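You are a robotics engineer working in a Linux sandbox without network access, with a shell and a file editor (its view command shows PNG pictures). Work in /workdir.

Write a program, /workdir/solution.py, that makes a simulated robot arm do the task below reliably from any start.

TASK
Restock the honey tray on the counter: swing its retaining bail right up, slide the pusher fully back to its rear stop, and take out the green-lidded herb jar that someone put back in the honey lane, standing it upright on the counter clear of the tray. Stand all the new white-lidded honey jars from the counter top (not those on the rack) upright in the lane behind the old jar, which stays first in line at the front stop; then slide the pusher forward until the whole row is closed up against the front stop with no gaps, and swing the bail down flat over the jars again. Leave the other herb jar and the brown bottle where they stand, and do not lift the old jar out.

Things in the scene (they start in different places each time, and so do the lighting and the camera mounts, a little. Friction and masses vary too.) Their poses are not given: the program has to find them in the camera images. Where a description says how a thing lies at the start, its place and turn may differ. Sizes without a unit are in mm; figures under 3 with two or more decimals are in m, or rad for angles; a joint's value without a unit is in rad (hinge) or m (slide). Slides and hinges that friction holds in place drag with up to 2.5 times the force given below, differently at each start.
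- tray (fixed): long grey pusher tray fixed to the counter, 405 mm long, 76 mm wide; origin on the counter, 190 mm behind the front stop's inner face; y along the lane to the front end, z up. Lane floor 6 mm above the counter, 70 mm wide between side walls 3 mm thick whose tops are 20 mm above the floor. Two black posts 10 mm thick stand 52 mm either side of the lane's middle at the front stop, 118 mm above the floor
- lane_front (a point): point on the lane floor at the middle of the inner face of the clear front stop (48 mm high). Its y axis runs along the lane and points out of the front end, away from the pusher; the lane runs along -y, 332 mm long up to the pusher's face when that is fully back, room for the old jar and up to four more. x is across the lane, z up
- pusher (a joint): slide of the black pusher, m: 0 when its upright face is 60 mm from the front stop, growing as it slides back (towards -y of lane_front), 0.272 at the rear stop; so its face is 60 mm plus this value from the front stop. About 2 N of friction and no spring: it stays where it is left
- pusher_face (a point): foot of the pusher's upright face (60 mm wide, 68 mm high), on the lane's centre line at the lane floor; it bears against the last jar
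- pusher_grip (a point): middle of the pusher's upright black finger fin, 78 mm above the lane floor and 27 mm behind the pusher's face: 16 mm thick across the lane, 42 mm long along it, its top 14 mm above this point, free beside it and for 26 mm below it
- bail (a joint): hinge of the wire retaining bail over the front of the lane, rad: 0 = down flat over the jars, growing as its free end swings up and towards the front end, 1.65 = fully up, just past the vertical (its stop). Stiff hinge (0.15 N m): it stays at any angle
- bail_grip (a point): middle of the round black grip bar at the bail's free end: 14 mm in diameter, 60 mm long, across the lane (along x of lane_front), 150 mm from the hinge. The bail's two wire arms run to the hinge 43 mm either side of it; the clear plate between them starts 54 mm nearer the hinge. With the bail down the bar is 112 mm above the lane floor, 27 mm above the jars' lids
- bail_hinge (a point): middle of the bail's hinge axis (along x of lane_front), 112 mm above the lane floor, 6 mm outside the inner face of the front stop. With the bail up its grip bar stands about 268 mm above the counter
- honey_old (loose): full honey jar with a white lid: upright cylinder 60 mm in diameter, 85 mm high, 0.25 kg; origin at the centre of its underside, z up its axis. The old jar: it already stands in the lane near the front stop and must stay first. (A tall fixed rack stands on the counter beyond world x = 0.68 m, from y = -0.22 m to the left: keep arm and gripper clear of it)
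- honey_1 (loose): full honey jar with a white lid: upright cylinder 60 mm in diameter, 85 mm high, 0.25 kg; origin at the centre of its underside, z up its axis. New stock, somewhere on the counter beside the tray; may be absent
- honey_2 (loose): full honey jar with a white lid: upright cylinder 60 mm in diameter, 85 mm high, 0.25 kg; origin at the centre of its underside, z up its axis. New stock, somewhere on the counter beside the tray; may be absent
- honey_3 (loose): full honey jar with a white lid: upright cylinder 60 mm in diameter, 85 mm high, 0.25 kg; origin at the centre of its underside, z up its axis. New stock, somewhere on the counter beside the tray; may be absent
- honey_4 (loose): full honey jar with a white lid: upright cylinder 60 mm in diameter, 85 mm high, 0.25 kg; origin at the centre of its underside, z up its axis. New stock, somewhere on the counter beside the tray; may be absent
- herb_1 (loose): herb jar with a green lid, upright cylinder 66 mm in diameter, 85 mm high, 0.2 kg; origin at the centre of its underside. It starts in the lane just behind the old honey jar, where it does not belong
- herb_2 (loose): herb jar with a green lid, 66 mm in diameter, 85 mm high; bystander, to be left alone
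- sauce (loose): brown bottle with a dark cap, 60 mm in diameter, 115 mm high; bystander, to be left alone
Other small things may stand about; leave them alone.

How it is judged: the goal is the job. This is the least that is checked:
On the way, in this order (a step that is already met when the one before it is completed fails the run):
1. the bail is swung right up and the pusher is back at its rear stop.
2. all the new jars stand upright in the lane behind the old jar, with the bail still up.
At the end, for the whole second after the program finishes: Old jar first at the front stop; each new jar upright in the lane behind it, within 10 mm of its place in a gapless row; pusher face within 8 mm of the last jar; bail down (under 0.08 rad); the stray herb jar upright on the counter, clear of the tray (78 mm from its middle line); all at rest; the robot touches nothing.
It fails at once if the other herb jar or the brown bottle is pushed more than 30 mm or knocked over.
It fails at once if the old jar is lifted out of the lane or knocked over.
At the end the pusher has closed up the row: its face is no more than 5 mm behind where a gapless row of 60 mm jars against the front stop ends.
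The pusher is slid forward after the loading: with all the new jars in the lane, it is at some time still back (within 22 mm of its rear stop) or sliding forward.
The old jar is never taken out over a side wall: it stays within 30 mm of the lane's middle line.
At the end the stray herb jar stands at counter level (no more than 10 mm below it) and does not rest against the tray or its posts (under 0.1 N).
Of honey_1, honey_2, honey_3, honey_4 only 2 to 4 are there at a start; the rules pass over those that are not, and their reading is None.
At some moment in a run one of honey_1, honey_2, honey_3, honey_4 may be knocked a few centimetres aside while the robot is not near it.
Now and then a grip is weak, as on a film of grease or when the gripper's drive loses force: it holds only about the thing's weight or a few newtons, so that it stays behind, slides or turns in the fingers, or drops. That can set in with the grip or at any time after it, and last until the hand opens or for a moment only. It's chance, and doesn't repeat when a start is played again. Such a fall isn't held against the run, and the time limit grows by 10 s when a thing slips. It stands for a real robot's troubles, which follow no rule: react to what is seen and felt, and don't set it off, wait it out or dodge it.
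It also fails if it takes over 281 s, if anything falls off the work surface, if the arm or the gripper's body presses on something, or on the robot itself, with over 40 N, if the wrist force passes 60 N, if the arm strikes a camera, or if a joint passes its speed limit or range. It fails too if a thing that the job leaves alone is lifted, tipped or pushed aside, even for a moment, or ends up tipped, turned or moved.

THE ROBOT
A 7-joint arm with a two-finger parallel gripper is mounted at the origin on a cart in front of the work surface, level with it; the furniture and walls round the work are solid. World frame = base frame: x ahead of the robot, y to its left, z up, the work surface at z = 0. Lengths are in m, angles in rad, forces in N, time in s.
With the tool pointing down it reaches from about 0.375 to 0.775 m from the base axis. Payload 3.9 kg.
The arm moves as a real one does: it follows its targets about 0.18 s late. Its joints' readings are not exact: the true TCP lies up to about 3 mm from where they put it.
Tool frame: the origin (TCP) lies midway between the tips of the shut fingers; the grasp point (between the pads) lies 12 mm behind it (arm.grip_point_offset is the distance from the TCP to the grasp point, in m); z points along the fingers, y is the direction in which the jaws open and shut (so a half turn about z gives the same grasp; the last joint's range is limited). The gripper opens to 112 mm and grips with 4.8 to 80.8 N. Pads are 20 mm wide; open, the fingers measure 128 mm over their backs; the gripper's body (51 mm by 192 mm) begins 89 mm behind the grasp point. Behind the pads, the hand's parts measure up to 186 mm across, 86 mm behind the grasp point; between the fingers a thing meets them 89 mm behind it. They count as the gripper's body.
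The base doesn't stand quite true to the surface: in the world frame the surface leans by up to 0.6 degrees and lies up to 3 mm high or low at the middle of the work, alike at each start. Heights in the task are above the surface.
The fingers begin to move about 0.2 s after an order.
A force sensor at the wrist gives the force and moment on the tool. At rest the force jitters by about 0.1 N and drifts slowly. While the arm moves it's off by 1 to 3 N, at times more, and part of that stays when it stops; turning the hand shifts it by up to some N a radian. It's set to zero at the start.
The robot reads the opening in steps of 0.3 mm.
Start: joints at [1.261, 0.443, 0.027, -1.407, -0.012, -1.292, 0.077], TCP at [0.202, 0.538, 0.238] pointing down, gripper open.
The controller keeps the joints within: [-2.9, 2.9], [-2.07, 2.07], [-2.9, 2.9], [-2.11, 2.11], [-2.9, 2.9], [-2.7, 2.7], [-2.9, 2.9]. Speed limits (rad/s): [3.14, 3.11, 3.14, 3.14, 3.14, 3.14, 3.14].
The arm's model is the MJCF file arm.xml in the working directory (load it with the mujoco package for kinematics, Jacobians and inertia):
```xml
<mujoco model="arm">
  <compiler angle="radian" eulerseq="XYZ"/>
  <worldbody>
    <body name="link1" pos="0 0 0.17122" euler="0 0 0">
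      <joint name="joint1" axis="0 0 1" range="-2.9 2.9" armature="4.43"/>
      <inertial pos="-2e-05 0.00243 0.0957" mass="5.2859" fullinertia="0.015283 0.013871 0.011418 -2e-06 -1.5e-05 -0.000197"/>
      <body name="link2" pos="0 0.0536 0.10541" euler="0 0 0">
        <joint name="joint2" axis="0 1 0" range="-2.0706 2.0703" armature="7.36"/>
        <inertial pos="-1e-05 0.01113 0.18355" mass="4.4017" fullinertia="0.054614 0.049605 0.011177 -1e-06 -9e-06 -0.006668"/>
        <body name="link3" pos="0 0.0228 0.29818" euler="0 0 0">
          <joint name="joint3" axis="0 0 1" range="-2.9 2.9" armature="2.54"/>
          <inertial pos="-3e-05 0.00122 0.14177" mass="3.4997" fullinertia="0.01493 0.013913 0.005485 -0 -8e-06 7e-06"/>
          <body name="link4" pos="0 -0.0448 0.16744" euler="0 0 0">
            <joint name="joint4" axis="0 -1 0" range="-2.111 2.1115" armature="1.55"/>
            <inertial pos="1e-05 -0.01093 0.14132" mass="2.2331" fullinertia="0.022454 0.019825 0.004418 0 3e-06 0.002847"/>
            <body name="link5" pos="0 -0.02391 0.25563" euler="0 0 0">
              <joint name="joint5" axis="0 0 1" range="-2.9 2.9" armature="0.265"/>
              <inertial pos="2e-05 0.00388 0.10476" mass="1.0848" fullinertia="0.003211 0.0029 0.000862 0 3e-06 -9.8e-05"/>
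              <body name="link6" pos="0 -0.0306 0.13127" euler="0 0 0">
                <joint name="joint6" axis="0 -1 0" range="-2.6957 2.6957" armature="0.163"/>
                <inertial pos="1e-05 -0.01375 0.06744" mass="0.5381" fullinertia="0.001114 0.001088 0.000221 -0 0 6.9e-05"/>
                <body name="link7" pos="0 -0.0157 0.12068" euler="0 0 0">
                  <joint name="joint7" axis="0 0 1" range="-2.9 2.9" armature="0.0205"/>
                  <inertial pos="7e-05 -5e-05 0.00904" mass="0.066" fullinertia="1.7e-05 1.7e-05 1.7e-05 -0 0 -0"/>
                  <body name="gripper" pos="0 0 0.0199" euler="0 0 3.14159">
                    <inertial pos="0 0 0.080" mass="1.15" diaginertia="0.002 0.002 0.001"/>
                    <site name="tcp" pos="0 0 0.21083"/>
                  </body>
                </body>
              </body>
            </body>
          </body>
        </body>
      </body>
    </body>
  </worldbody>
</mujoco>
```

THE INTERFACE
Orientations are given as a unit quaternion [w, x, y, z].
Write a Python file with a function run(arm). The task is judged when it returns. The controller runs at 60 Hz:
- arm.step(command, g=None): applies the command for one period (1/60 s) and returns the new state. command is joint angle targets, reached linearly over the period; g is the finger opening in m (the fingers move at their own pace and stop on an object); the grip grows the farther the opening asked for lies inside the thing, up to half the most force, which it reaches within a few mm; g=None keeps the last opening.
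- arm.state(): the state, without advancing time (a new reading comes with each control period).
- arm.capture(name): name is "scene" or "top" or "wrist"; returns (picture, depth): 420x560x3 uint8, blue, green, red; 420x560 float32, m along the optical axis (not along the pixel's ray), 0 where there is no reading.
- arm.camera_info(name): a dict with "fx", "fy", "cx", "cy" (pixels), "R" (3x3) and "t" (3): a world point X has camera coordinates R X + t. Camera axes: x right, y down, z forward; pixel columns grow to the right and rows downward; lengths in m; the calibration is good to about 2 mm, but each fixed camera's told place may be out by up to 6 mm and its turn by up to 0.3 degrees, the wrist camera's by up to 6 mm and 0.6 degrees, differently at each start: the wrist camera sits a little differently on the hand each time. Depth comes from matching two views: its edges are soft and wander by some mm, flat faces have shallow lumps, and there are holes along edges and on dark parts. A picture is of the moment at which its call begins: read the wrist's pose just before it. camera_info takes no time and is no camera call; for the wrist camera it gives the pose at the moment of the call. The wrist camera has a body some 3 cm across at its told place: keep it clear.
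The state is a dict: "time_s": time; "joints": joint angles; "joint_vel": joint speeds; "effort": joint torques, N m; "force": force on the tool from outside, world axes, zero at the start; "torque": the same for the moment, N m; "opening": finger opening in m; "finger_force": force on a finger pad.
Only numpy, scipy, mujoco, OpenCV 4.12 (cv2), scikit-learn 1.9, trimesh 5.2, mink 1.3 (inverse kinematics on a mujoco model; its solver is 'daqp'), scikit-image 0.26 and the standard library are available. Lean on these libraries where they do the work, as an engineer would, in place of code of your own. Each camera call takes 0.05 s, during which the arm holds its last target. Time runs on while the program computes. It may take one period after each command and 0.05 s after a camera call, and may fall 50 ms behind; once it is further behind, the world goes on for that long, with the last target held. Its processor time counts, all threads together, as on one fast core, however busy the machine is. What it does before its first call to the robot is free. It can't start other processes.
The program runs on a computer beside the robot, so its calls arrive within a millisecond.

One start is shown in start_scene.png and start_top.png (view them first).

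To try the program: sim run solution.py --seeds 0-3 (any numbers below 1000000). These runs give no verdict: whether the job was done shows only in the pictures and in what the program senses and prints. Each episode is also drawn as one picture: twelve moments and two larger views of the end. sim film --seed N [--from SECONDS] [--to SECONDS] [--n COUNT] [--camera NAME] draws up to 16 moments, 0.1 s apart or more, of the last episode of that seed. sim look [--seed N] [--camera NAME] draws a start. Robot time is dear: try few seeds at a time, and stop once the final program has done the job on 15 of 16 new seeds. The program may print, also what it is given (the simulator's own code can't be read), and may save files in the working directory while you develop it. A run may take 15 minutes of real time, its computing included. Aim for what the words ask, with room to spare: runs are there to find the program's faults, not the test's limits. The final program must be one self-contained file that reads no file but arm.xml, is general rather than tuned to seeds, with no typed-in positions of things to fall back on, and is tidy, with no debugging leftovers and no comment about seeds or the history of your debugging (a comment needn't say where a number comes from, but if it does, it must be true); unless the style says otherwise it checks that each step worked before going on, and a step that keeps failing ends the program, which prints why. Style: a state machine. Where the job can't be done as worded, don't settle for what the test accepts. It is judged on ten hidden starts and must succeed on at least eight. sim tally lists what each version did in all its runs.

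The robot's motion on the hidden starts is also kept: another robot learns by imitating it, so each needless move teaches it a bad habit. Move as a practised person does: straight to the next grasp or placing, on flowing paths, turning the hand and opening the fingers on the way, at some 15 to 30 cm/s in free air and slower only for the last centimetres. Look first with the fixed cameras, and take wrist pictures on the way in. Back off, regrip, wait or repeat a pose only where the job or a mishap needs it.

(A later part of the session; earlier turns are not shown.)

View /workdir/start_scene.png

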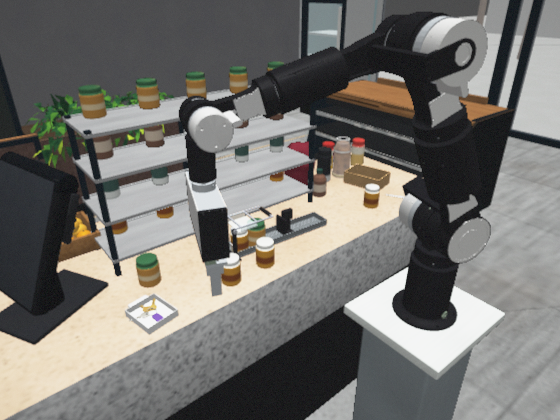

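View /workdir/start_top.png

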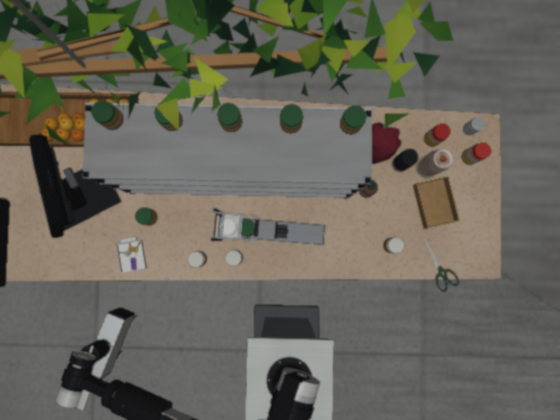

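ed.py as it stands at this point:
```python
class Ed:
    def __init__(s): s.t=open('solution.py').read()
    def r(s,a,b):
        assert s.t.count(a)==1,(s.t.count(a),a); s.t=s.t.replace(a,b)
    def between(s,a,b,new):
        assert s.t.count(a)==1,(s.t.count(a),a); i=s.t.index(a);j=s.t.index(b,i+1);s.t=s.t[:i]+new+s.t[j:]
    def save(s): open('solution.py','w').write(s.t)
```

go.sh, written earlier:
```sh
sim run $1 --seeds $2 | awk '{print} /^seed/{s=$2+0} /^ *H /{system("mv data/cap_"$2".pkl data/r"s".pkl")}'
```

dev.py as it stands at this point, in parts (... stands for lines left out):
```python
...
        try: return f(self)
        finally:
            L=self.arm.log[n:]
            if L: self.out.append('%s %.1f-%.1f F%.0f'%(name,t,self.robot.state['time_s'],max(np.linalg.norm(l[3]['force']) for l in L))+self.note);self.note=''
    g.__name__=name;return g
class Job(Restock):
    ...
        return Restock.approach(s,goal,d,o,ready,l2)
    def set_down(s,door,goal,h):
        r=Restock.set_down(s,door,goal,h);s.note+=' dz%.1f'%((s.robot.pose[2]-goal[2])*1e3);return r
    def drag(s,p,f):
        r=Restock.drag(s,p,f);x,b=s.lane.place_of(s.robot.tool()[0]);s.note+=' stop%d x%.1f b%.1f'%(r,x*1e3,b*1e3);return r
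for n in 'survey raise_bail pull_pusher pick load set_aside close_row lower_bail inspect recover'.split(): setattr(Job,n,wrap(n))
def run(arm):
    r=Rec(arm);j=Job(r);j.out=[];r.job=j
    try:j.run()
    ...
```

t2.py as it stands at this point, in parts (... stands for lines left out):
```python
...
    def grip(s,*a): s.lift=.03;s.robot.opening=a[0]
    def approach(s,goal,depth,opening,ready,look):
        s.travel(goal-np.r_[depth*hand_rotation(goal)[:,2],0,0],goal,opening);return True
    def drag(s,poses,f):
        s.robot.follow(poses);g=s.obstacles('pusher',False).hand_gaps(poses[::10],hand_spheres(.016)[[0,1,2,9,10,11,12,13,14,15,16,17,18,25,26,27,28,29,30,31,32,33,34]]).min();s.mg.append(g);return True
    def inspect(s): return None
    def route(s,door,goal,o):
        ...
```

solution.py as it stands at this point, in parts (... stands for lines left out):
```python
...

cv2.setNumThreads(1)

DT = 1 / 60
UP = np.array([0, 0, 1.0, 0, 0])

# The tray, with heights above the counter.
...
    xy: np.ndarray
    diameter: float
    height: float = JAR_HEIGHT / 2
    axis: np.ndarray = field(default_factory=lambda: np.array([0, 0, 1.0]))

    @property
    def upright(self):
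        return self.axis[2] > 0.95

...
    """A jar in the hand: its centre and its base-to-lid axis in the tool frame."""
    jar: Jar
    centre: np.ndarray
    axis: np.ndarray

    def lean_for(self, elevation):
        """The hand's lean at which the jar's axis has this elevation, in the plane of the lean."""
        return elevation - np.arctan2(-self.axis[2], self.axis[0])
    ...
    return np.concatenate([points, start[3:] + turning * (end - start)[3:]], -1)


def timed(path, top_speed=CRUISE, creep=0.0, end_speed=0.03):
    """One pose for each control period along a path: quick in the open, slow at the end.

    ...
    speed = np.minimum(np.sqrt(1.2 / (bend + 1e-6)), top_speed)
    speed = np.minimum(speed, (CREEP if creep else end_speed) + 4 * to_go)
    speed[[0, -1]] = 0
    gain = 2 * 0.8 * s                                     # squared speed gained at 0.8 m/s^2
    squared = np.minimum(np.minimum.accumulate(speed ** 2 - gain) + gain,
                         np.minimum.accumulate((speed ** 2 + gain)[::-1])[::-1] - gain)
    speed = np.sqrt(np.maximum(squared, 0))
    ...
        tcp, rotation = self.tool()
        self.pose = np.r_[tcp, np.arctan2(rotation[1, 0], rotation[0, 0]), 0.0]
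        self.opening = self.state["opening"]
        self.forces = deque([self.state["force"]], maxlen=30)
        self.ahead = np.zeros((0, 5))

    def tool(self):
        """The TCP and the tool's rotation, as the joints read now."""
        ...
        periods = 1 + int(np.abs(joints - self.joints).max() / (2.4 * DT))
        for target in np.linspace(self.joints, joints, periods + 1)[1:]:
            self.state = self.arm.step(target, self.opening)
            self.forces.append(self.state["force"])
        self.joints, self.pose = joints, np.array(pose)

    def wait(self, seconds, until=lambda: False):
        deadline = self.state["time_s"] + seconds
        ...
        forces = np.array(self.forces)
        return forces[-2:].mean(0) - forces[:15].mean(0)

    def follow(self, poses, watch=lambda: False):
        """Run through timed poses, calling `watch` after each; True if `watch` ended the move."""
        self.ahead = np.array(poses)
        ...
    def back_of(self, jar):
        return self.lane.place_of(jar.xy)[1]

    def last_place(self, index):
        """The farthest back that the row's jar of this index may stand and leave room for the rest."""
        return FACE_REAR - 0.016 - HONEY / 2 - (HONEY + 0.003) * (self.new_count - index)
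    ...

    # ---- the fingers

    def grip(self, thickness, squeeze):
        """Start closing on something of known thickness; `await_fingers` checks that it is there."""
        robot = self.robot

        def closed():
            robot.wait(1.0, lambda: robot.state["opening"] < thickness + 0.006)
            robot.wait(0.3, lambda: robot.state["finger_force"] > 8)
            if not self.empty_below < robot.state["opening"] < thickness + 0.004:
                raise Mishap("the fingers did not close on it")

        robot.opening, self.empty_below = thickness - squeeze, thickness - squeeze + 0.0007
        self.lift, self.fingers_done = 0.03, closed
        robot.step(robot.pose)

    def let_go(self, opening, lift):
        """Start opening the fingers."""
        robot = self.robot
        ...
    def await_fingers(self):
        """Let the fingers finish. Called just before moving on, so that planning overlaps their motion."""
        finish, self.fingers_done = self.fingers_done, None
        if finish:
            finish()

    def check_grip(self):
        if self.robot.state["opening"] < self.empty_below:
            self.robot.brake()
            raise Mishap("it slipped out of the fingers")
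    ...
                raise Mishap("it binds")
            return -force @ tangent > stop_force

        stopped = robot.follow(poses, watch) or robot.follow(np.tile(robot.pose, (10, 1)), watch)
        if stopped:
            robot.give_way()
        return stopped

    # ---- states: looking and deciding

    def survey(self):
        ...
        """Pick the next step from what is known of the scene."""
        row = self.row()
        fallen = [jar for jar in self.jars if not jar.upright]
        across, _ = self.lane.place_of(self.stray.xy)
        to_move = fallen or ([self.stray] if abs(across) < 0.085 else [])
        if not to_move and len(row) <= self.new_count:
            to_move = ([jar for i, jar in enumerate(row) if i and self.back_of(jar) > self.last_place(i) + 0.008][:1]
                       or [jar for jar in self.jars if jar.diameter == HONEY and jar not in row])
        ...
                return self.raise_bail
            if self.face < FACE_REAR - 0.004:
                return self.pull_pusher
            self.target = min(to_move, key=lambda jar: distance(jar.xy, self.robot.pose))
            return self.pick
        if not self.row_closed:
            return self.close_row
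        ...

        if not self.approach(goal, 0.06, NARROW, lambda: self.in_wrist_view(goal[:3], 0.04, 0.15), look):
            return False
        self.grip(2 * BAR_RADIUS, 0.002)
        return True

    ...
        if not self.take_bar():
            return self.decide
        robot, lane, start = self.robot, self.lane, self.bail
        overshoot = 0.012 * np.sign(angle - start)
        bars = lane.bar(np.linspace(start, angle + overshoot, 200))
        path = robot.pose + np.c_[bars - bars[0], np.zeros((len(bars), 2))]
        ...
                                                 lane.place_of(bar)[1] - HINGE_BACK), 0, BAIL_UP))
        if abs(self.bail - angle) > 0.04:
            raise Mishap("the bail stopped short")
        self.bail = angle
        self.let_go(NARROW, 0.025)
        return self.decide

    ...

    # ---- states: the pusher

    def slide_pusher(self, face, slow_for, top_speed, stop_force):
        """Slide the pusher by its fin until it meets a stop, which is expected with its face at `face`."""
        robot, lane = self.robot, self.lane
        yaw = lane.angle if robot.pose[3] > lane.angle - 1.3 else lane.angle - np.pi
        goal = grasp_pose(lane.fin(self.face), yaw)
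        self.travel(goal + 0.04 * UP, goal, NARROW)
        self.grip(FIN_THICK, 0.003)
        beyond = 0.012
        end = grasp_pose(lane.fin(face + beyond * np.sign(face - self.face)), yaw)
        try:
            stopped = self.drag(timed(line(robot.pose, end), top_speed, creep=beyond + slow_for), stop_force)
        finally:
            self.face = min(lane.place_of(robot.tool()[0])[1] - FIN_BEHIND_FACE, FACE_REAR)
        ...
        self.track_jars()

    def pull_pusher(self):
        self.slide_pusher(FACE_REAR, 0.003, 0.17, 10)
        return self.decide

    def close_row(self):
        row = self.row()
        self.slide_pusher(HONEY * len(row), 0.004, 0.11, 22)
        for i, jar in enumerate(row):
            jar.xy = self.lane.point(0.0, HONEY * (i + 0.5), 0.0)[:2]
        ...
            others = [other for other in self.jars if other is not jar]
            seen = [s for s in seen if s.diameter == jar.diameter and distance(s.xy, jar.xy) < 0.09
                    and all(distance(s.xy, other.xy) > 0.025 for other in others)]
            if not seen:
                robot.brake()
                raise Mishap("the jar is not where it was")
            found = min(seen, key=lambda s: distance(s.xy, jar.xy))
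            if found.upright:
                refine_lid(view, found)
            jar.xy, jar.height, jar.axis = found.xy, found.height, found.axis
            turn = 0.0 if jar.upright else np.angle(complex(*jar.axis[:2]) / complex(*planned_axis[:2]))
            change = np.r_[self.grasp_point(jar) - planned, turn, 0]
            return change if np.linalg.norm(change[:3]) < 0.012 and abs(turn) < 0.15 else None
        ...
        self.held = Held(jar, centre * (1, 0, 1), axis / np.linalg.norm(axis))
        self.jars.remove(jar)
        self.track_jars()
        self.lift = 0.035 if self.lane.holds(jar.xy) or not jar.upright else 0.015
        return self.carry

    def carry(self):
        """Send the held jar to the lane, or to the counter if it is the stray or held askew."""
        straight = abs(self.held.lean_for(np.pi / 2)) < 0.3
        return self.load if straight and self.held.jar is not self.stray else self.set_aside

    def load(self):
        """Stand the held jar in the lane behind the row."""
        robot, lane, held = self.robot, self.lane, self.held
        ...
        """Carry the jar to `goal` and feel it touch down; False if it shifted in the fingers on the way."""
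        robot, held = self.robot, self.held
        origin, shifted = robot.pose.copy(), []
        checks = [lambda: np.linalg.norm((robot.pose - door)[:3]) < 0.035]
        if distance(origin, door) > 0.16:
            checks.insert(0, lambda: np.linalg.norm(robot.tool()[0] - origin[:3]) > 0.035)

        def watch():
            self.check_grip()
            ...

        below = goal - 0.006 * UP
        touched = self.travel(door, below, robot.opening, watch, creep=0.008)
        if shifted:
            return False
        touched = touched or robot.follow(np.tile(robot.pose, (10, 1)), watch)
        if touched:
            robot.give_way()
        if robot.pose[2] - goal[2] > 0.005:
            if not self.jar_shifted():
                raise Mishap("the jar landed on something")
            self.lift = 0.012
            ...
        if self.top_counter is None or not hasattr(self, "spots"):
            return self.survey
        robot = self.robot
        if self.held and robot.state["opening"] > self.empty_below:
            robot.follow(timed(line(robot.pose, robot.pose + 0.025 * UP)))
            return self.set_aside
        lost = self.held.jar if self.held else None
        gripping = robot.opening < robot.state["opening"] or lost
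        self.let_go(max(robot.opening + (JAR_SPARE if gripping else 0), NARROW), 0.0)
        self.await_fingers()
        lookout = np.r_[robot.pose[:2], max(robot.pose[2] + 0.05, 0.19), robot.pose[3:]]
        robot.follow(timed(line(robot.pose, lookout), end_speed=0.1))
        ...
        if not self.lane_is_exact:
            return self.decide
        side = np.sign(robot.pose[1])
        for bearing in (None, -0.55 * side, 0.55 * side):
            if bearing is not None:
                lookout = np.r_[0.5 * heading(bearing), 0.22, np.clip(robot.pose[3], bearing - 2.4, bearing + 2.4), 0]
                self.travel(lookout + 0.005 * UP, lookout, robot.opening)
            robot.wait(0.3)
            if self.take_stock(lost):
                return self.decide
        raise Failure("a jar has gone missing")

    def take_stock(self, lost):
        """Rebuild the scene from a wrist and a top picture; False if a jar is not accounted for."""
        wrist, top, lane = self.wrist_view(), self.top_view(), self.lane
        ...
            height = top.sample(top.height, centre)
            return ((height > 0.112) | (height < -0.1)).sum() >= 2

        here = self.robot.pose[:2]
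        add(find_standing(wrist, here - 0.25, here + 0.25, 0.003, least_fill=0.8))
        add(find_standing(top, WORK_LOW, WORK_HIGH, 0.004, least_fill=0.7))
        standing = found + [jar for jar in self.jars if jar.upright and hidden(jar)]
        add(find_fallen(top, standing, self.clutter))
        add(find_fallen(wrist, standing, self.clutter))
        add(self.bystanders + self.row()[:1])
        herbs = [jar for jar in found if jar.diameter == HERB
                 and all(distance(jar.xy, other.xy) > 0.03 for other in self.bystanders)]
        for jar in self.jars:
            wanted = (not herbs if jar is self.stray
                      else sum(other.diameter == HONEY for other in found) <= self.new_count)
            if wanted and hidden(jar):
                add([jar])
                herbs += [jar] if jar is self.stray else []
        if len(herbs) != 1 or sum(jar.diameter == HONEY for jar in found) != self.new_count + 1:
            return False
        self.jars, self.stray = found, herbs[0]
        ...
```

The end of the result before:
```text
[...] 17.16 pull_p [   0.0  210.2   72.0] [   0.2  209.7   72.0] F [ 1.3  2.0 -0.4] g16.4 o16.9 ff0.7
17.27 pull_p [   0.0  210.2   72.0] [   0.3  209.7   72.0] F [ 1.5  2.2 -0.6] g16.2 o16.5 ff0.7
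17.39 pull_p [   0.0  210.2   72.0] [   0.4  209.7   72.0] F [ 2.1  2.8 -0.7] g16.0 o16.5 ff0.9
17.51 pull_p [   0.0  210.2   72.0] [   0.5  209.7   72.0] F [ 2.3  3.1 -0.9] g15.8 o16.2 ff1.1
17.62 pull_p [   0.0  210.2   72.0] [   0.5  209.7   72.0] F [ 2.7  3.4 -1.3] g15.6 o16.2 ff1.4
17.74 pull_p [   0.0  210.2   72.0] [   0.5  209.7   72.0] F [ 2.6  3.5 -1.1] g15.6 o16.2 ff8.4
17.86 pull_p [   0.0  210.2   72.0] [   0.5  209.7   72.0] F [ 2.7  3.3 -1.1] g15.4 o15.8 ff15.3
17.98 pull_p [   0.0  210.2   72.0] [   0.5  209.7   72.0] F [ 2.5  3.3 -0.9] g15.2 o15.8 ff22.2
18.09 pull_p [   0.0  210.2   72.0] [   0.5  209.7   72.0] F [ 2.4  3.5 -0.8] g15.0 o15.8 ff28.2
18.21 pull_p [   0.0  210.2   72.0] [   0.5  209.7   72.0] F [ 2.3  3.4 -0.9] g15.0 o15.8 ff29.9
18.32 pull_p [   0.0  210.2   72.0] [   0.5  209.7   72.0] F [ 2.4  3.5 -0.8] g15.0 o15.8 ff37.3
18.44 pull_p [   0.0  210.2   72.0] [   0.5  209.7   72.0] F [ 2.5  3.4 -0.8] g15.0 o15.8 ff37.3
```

```bash
cd /workdir; python3 - <<'E'
from ed import Ed
e=Ed()
e.r("def timed(path, top_speed=CRUISE, creep=0.0, end_speed=0.03):","def timed(path, top_speed=CRUISE, creep=0.0, end_speed=0.03, acceleration=0.8):")
e.r("    gain = 2 * 0.8 * s                                     # squared speed gained at 0.8 m/s^2\n","    gain = 2 * acceleration * s\n")
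e.r("        self.forces = deque([self.state[\"force\"]], maxlen=30)\n","        self.forces = deque([self.state[\"force\"]], maxlen=30)\n        self.pad_forces = deque([0.0], maxlen=4)\n")
e.r("""            self.forces.append(self.state["force"])
""","""            self.forces.append(self.state["force"])
            self.pad_forces.append(self.state["finger_force"])
""")
e.r("    def follow(self, poses,","""    def forget_forces(self):
        self.forces = deque([self.state["force"]], maxlen=30)

    def holding(self):
        \"\"\"Whether something is between the fingers: it presses on the pads or keeps them apart.\"\"\"
        return max(self.pad_forces) > 0.1 or self.state["opening"] > self.opening + 0.001

    def follow(self, poses,""")
e.between("    def grip(self","    def let_go",'''    def grip(self, thickness, squeeze):
        """Start closing on something of known thickness; `await_fingers` checks that it is there."""
        robot = self.robot

        def closed():
            robot.wait(1.0, lambda: robot.state["opening"] < thickness + 0.006)
            robot.wait(0.25, lambda: robot.state["finger_force"] > 6)
            if not robot.holding() or robot.state["opening"] > thickness + 0.004:
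                raise Mishap("the fingers did not close on it")

        robot.opening, self.lift, self.fingers_done = thickness - squeeze, 0.03, closed
        robot.step(robot.pose)

''')
e.r("""        if finish:
            finish()
""","""        if finish:
            finish()
            self.robot.forget_forces()
""")
e.r("        if self.robot.state[\"opening\"] < self.empty_below:","        if not self.robot.holding():")
e.between("    def drag(","    # ---- states: looking",'''    def drag(self, path, top_speed, creep, stop_force, arrived=lambda: False):
        """Move a gripped part along its guide, yielding sideways; True if it arrived or met a stop."""
        robot = self.robot
        poses = timed(path, top_speed, creep, acceleration=0.4)
        tangents = np.gradient(poses[:, :3], axis=0)
        tangents /= np.linalg.norm(tangents, axis=1, keepdims=True) + 1e-12
        robot.wait(0.2)
        rest_force = np.array(robot.forces)[-4:].mean(0)
        self.await_fingers()

        def watch():
            self.check_grip()
            index = len(poses) - len(robot.ahead) - LAG
            tangent = tangents[np.clip(index, 3, len(poses) - 4)]
            force = np.array(robot.forces)[-3:].mean(0) - rest_force
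            sideways = force - (force @ tangent) * tangent
            size = np.linalg.norm(sideways)
            robot.ahead[:, :3] += sideways / (size + 1e-9) * max(size - 2, 0) * 0.0003 * DT
            if size > 40:
                robot.give_way()
                raise Mishap("it binds")
            near_end = np.linalg.norm((robot.pose - path[-1])[:3]) < creep + 0.01
            return arrived() or -force @ tangent > stop_force + (0 if near_end else 12)

        stopped = robot.follow(poses, watch) or robot.follow(np.tile(robot.pose, (2 * LAG, 1)), watch)
        robot.give_way()
        return stopped

''')
e.r("DT = 1 / 60\n","DT, LAG = 1 / 60, 11                                       # control period; the arm's lag in periods\n")
e.r("self.grip(2 * BAR_RADIUS, 0.002)","self.grip(2 * BAR_RADIUS, 0.0005)")
e.between("        overshoot = 0.012","        self.bail = angle\n",'''        direction = np.sign(angle - start)
        bars = lane.bar(np.linspace(start, angle + 0.065 * direction, 200))
        path = robot.pose + np.c_[bars - bars[0], np.zeros((len(bars), 2))]

        def hand_angle():
            tcp, rotation = robot.tool()
            bar = tcp - GRIP_DEPTH * rotation[:, 2]
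            return np.arctan2(bar[2] - lane.counter.z(bar) - HINGE_UP, lane.place_of(bar)[1] - HINGE_BACK)

        # Upright, the bar's place follows from the hand's. Lying flat it can slide along the pads,
        # so there the hand feels for the stop.
        try:
            self.drag(path, 0.17, 0.008, 7, lambda: direction > 0 and hand_angle() > BAIL_UP - 0.005)
        finally:
            self.bail = float(np.clip(hand_angle(), 0, BAIL_UP))
        if abs(self.bail - angle) > 0.04:
            raise Mishap("the bail stopped short")
''')
e.r("def slide_pusher(self, face, slow_for, top_speed, stop_force):","def slide_pusher(self, face, top_speed, squeeze, stop_force):")
e.r("self.grip(FIN_THICK, 0.003)","self.grip(FIN_THICK, squeeze)")
e.r("self.drag(timed(line(robot.pose, end), top_speed, creep=beyond + slow_for), stop_force)","self.drag(line(robot.pose, end), top_speed, beyond + 0.001, stop_force)")
e.r("self.slide_pusher(FACE_REAR, 0.003, 0.17, 10)","self.slide_pusher(FACE_REAR, 0.16, 0.0004, 10)")
e.r("self.slide_pusher(HONEY * len(row), 0.004, 0.11, 22)","self.slide_pusher(HONEY * len(row), 0.11, 0.0006, 20)")
# jars at the counter's edge first
e.r("            self.target = min(to_move, key=lambda jar: distance(jar.xy, self.robot.pose))\n","            self.target = min(to_move, key=lambda jar: (not self.near_edge(jar), distance(jar.xy, self.robot.pose)))\n")
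e.r("    def last_place(","""    def near_edge(self, jar):
        return jar.xy[0] - np.polyval(self.counter_edge, jar.xy[1]) < 0.075

    def last_place(""")
e.r("""            if not seen:
                robot.brake()
""","""            if not seen:
                robot.brake()
                self.jars.remove(jar)
""")
e.r("""            jar.xy, jar.height, jar.axis = found.xy, found.height, found.axis
""","""            jar.xy, jar.height, jar.axis = found.xy, found.height, found.axis
""")
e.r("        self.lift = 0.035 if self.lane.holds(jar.xy) or not jar.upright else 0.015\n","        self.lift = 0.035 if self.lane.holds(jar.xy) or not jar.upright else 0.025\n")
e.r('''        checks = [lambda: np.linalg.norm((robot.pose - door)[:3]) < 0.035]
        if distance(origin, door) > 0.16:
            checks.insert(0, lambda: np.linalg.norm(robot.tool()[0] - origin[:3]) > 0.035)
''','''        checks = [lambda: np.linalg.norm((robot.pose - door)[:3]) < 0.03]
        if distance(origin, door) > 0.05:
            checks.insert(0, lambda: np.linalg.norm(robot.tool()[0] - origin[:3]) > 0.015)
''')
e.r('''        if shifted:
            return False
''','''        if shifted:
            robot.wait(0.2)
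            self.check_grip()
            self.jar_shifted()
            held.slid = True
            return False
''')
e.r("    axis: np.ndarray\n\n    def lean_for","    axis: np.ndarray\n    slid: bool = False\n\n    def lean_for")
e.r('''        straight = abs(''','''        if self.held.slid and distance(self.robot.pose, self.held.jar.xy) < 0.04 and self.held.jar.upright:
            return self.put_back
        straight = abs(''')
e.r('''    def load(self):''','''    def put_back(self):
        """Stand a jar that slid as it was lifted back where it was, to take it afresh."""
        held, jar = self.held, self.held.jar
        held.slid = False
        goal = held.hand_poses(self.lane.counter.above(jar.xy, jar.height), [self.robot.pose[3]],
                               held.lean_for(np.pi / 2))[0]
        door = goal + np.clip(self.robot.pose[2] - goal[2], 0.004, 0.03) * UP
        if not self.set_down(door, goal, jar.height):
            return self.put_back
        self.let_go(jar.diameter + JAR_SPARE, 0.03)
        return self.decide

    def load(self):''')
e.r("robot.follow(np.tile(robot.pose, (10, 1)), watch)\n        if touched","robot.follow(np.tile(robot.pose, (LAG, 1)), watch)\n        if touched")
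e.r("        if self.held and robot.state[\"opening\"] > self.empty_below:","        if self.held and robot.holding() and robot.state[\"opening\"] < self.held.jar.diameter + 0.004:")
e.r('''        lost = self.held.jar if self.held else None
        gripping = robot.opening < robot.state["opening"] or lost
        self.let_go(max(robot.opening + (JAR_SPARE if gripping else 0), NARROW), 0.0)
''','''        self.let_go(self.held.jar.diameter + JAR_SPARE if self.held else max(robot.opening, NARROW), 0.0)
''')
e.r('''        for bearing in (None, -0.55 * side, 0.55 * side):
''','''        bearings = (None, -0.55 * side, 0.55 * side)
        for bearing in bearings:
''')
e.r('''            if self.take_stock(lost):
                return self.decide
        raise Failure("a jar has gone missing")
''','''            if self.take_stock(last_look=bearing == bearings[-1]):
                return self.decide
        raise Failure("cannot account for the jars")
''')
e.r("def take_stock(self, lost):","def take_stock(self, last_look):")
e.between("        if len(herbs) != 1 or","def run(arm)",'''        new_count = sum(jar.diameter == HONEY for jar in found) - 1
        complete = len(herbs) == 1 and new_count == self.new_count
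        if not complete and not (last_look and len(herbs) <= 1 and new_count <= self.new_count):
            self.jars = found
            return False
        if not complete:
            print("a jar is no longer on the counter: the job cannot be done in full; carrying on with the rest")
        for jar in found:
            if jar.upright:
                jar.height = JAR_HEIGHT / 2 + FLOOR * lane.holds(jar.xy)
        self.jars, self.new_count, self.stray = found, new_count, herbs[0] if herbs else None
        return True


''')
e.r('''        across, _ = self.lane.place_of(self.stray.xy)
        to_move = fallen or ([self.stray] if abs(across) < 0.085 else [])
''','''        stray_in_the_way = self.stray and abs(self.lane.place_of(self.stray.xy)[0]) < 0.085
        to_move = fallen or ([self.stray] if stray_in_the_way else [])
''')
e.r('''            wanted = (not herbs if jar is self.stray
                      else sum(other.diameter == HONEY for other in found) <= self.new_count)
            if wanted and hidden(jar):
                add([jar])
                herbs += [jar] if jar is self.stray else []
''','''            if jar in self.bystanders or not hidden(jar):
                continue
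            if jar.diameter == HERB and not herbs:
                found.append(jar)
                herbs.append(jar)
            elif jar.diameter == HONEY and sum(other.diameter == HONEY for other in found) <= self.new_count:
                add([jar])
''')
e.r('''        here = self.robot.pose[:2]
''','''        here = self.robot.pose[:2]
        add(self.bystanders)
''')
e.r("        add(self.bystanders + self.row()[:1])\n","        add(self.row()[:1])\n")
e.r('''        herbs = [jar for jar in found if jar.diameter == HERB
                 and all(distance(jar.xy, other.xy) > 0.03 for other in self.bystanders)]
''','''        herbs = [jar for jar in found if jar.diameter == HERB and jar not in self.bystanders]
''')
e.save()
s=open('dev.py').read()
s=s.replace("def drag(s,p,f):","def drag(s,*a):").replace("Restock.drag(s,p,f)","Restock.drag(s,*a)").replace("b%.1f'%(r,x*1e3,b*1e3)","b%.1f z%.1f'%(r,x*1e3,b*1e3,1e3*(s.robot.pose[2]-s.lane.counter.z(s.robot.pose)))").replace("pick load","pick put_back load")
s=s.replace("for l in L))+self.note)","for l in L))+(' ff%.1f'%min([l[3]['finger_force'] for l in L[30:]]+[99]) if name in('load','set_aside') else '')+self.note)")
open('dev.py','w').write(s)
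s=open('t2.py').read().replace("def drag(s,poses,f):\n","def drag(s,path,v,c,*a):\n        poses=timed(path,v,c)\n");open('t2.py','w').write(s)
E
sh go.sh dev.py 0-2
```

```text
seed 0: ran (74.18 s, 2.78 s of it while the program computed)
  peaks (forces smoothed over 0.04 s; joint_speed as a share of its limit): {'wrist_N': 35.18, 'joint_speed': 0.43}
  printed:
    21.6 s: the jar has shifted in the fingers
    22.2 s, load: it slipped out of the fingers
    32.7 s: the jar has shifted in the fingers
    38.6 s: the jar has shifted in the fingers
    39.0 s, put_back: no clear path
    41.9 s: the jar has shifted in the fingers
    42.3 s: the jar has shifted in the fingers
    42.8 s: the jar has shifted in the fingers
    45.7 s: the jar has shifted in the fingers
    45.8 s, load: the jar landed on something
    46.6 s, set_aside: bumped into something
    49.3 s: the jar has shifted in the fingers
    51.6 s: the jar has shifted in the fingers
    52.1 s: the jar has shifted in the fingers
    53.2 s: the jar has shifted in the fingers
    53.3 s, load: the jar landed on something
    54.1 s, set_aside: bumped into something
    56.4 s: the jar has shifted in the fingers
    58.6 s: the jar has shifted in the fingers
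    60.3 s: the jar has shifted in the fingers
    60.4 s, load: the jar landed on something
    61.2 s, set_aside: bumped into something
    62.2 s: the jar has shifted in the fingers
    62.6 s: the jar has shifted in the fingers
    63.1 s: the jar has shifted in the fingers
    63.6 s: the jar has shifted in the fingers
    65.1 s: the jar has shifted in the fingers
    65.2 s, load: the jar landed on something
    66.0 s, set_aside: bumped into something
    68.3 s: the jar has shifted in the fingers
    68.7 s: the jar has shifted in the fingers
    70.5 s: the jar has shifted in the fingers
    72.1 s: the jar has shifted in the fingers
    72.3 s, load: the jar landed on something
    stopped load keeps failing: the jar landed on something
    raise_bail 0.0-6.4 F15 corr[-2.7  0.7 -2. ] stop1 x1.9 b-17.6 z255.4 | pull_pusher 6.4-12.2 F31 stop1 x0.9 b359.0 z72.6 | pick 12.2-15.2 F11 corr[-0.   1.7  0.1] | set_aside 15.2-17.8 F23 ff40.4 dz0.8 | pick 17.8-20.7 F22 corr[0.5 0.  3.6] | load 20.7-22.2 F3 ff0.0 | recover 22.2-23.5 F2 | pick 23.5-24.9 F2 corr[-0.4 -1.2  3.5] | load 24.9-28.5 F14 ff40.4 dz0.1 | pick 28.5-30.8 F14 corr[-3.8 -1.1 -0.9] | load 30.8-33.1 F5 ff22.6 dz46.3 | load 33.1-34.4 F13 ff40.4 dz0.7 | pick 34.4-37.7 F12 corr[-4.1 -3.5  4.1] | load 37.7-39.0 F5 ff40.4 dz75.0 | recover 39.0-40.7 F4 | set_aside 40.7-42.3 F4 ff40.4 dz40.2 | load 42.3-43.2 F5 ff40.4 dz80.0 | load 43.2-45.7 F26 ff40.4 dz9.2 | load 45.7-45.8 F30 ff99.0 | recover 45.8-46.5 F30 | set_aside 46.5-46.6 F3 ff99.0 | recover 46.6-47.2 F3 | set_aside 47.2-49.7 F5 ff40.4 dz36.7 | load 49.7-52.1 F4 ff40.4 dz44.5 | load 52.1-53.2 F30 ff40.4 dz9.6 | load 53.2-53.3 F32 ff99.0 | recover 53.3-54.0 F32 | set_aside 54.0-54.1 F2 ff99.0 | recover 54.1-54.7 F4 | set_aside 54.7-56.8 F5 ff40.4 dz37.6 | load 56.8-59.0 F5 ff40.4 dz46.4 | load 59.0-60.3 F24 ff40.4 dz8.5 | load 60.3-60.4 F31 ff99.0 | recover 60.4-61.0 F30 | set_aside 61.0-61.2 F2 ff99.0 | recover 61.2-61.8 F3 | set_aside 61.8-62.6 F4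 ff40.4 dz123.6 | load 62.6-63.6 F4 ff40.4 dz45.4 | load 63.6-64.0 F3 ff99.0 dz43.6 | load 64.0-65.1 F32 ff40.4 dz10.3 | load 65.1-65.2 F36 ff99.0 | recover 65.2-65.9 F36 | set_aside 65.9-66.0 F2 ff99.0 | recover 66.0-66.6 F3 | set_aside 66.6-68.7 F4 ff40.4 dz38.8 | load 68.7-70.9 F5 ff40.4 dz45.4 | load 70.9-72.1 F28 ff40.4 dz8.1 | load 72.1-72.3 F30 ff99.0
    H 53fc5c
seed 1: ran (62.42 s, 0.6 s of it while the program computed)
  peaks (forces smoothed over 0.04 s; joint_speed as a share of its limit): {'wrist_N': 34.55, 'joint_speed': 0.53}
  printed:
    34.1 s: the jar has shifted in the fingers
    34.6 s, load: it slipped out of the fingers
    done: bail at 0.012 rad, pusher face at 0.2983 m, 4 new jars
    raise_bail 0.0-6.2 F25 corr[ 5.7 -8.  -1.6] stop1 x1.0 b-17.6 z257.8 | pull_pusher 6.2-11.7 F20 stop1 x0.1 b358.3 z72.9 | pick 11.7-14.8 F17 corr[-2.1  1.9  0.3] | set_aside 14.8-17.6 F13 ff40.4 dz0.5 | pick 17.6-20.3 F13 corr[ 0.7  0.3 -0.7] | load 20.3-23.1 F23 ff17.8 dz3.2 | pick 23.1-26.5 F23 corr[ 0.7  1.4 -1.4] | load 26.5-30.2 F18 ff40.4 dz0.6 | pick 30.2-33.2 F15 corr[ 0.8 -1.5  1.8] | load 33.2-34.6 F3 ff0.0 | recover 34.6-35.9 F2 | pick 35.9-37.3 F3 corr[ 0.2 -0.7  1.9] | load 37.3-40.5 F17 ff40.4 dz0.9 | pick 40.5-42.7 F16 corrNone | pick 42.7-44.6 F3 corr[ 0.7 -0.2 -0.1] | load 44.6-48.3 F16 ff40.4 dz1.3 | close_row 48.3-52.5 F39 stop1 x0.1 b326.4 z72.1 | lower_bail 52.5-59.5 F21 corr[0. 0. 0.] stop1 x-0.7 b144.4 z99.2 | inspect 59.5-60.7 F14
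    H 23016d
seed 2: ran (58.98 s, 0.72 s of it while the program computed)
  peaks (forces smoothed over 0.04 s; joint_speed as a share of its limit): {'wrist_N': 37.7, 'joint_speed': 0.36}
  printed:
    done: bail at 0.017 rad, pusher face at 0.2971 m, 4 new jars
    raise_bail 0.0-6.7 F14 corr[-3.1 -2.1 -0.6] stop1 x0.5 b-17.7 z255.6 | pull_pusher 6.7-12.2 F33 stop1 x-0.3 b358.1 z72.1 | pick 12.2-15.2 F16 corr[-2.3  0.2 -0.5] | set_aside 15.2-17.8 F22 ff40.4 dz-0.2 | pick 17.8-20.8 F22 corr[-3.7  6.3 -1.8] | load 20.8-24.7 F11 ff40.4 dz-0.7 | pick 24.7-28.0 F10 corr[-4.7  0.7 -1.7] | load 28.0-32.1 F15 ff40.4 dz0.3 | pick 32.1-35.0 F14 corr[-1.1 -3.   0.8] | load 35.0-38.2 F14 ff40.4 dz0.4 | pick 38.2-40.9 F13 corr[-1.5 -2.3  1.2] | load 40.9-44.4 F16 ff40.4 dz0.7 | close_row 44.4-48.7 F41 stop1 x-0.5 b326.3 z72.1 | lower_bail 48.7-56.1 F22 corr[0. 0. 0.] stop0 x-0.4 b144.1 z99.0 | inspect 56.1-57.3 F8
    H 448684
seed 0 drawn, picture: /workdir/pics/film_41_0.png
seed 1 drawn, picture: /workdir/pics/film_41_1.png
seed 2 drawn, picture: /workdir/pics/film_41_2.png
3 run
```

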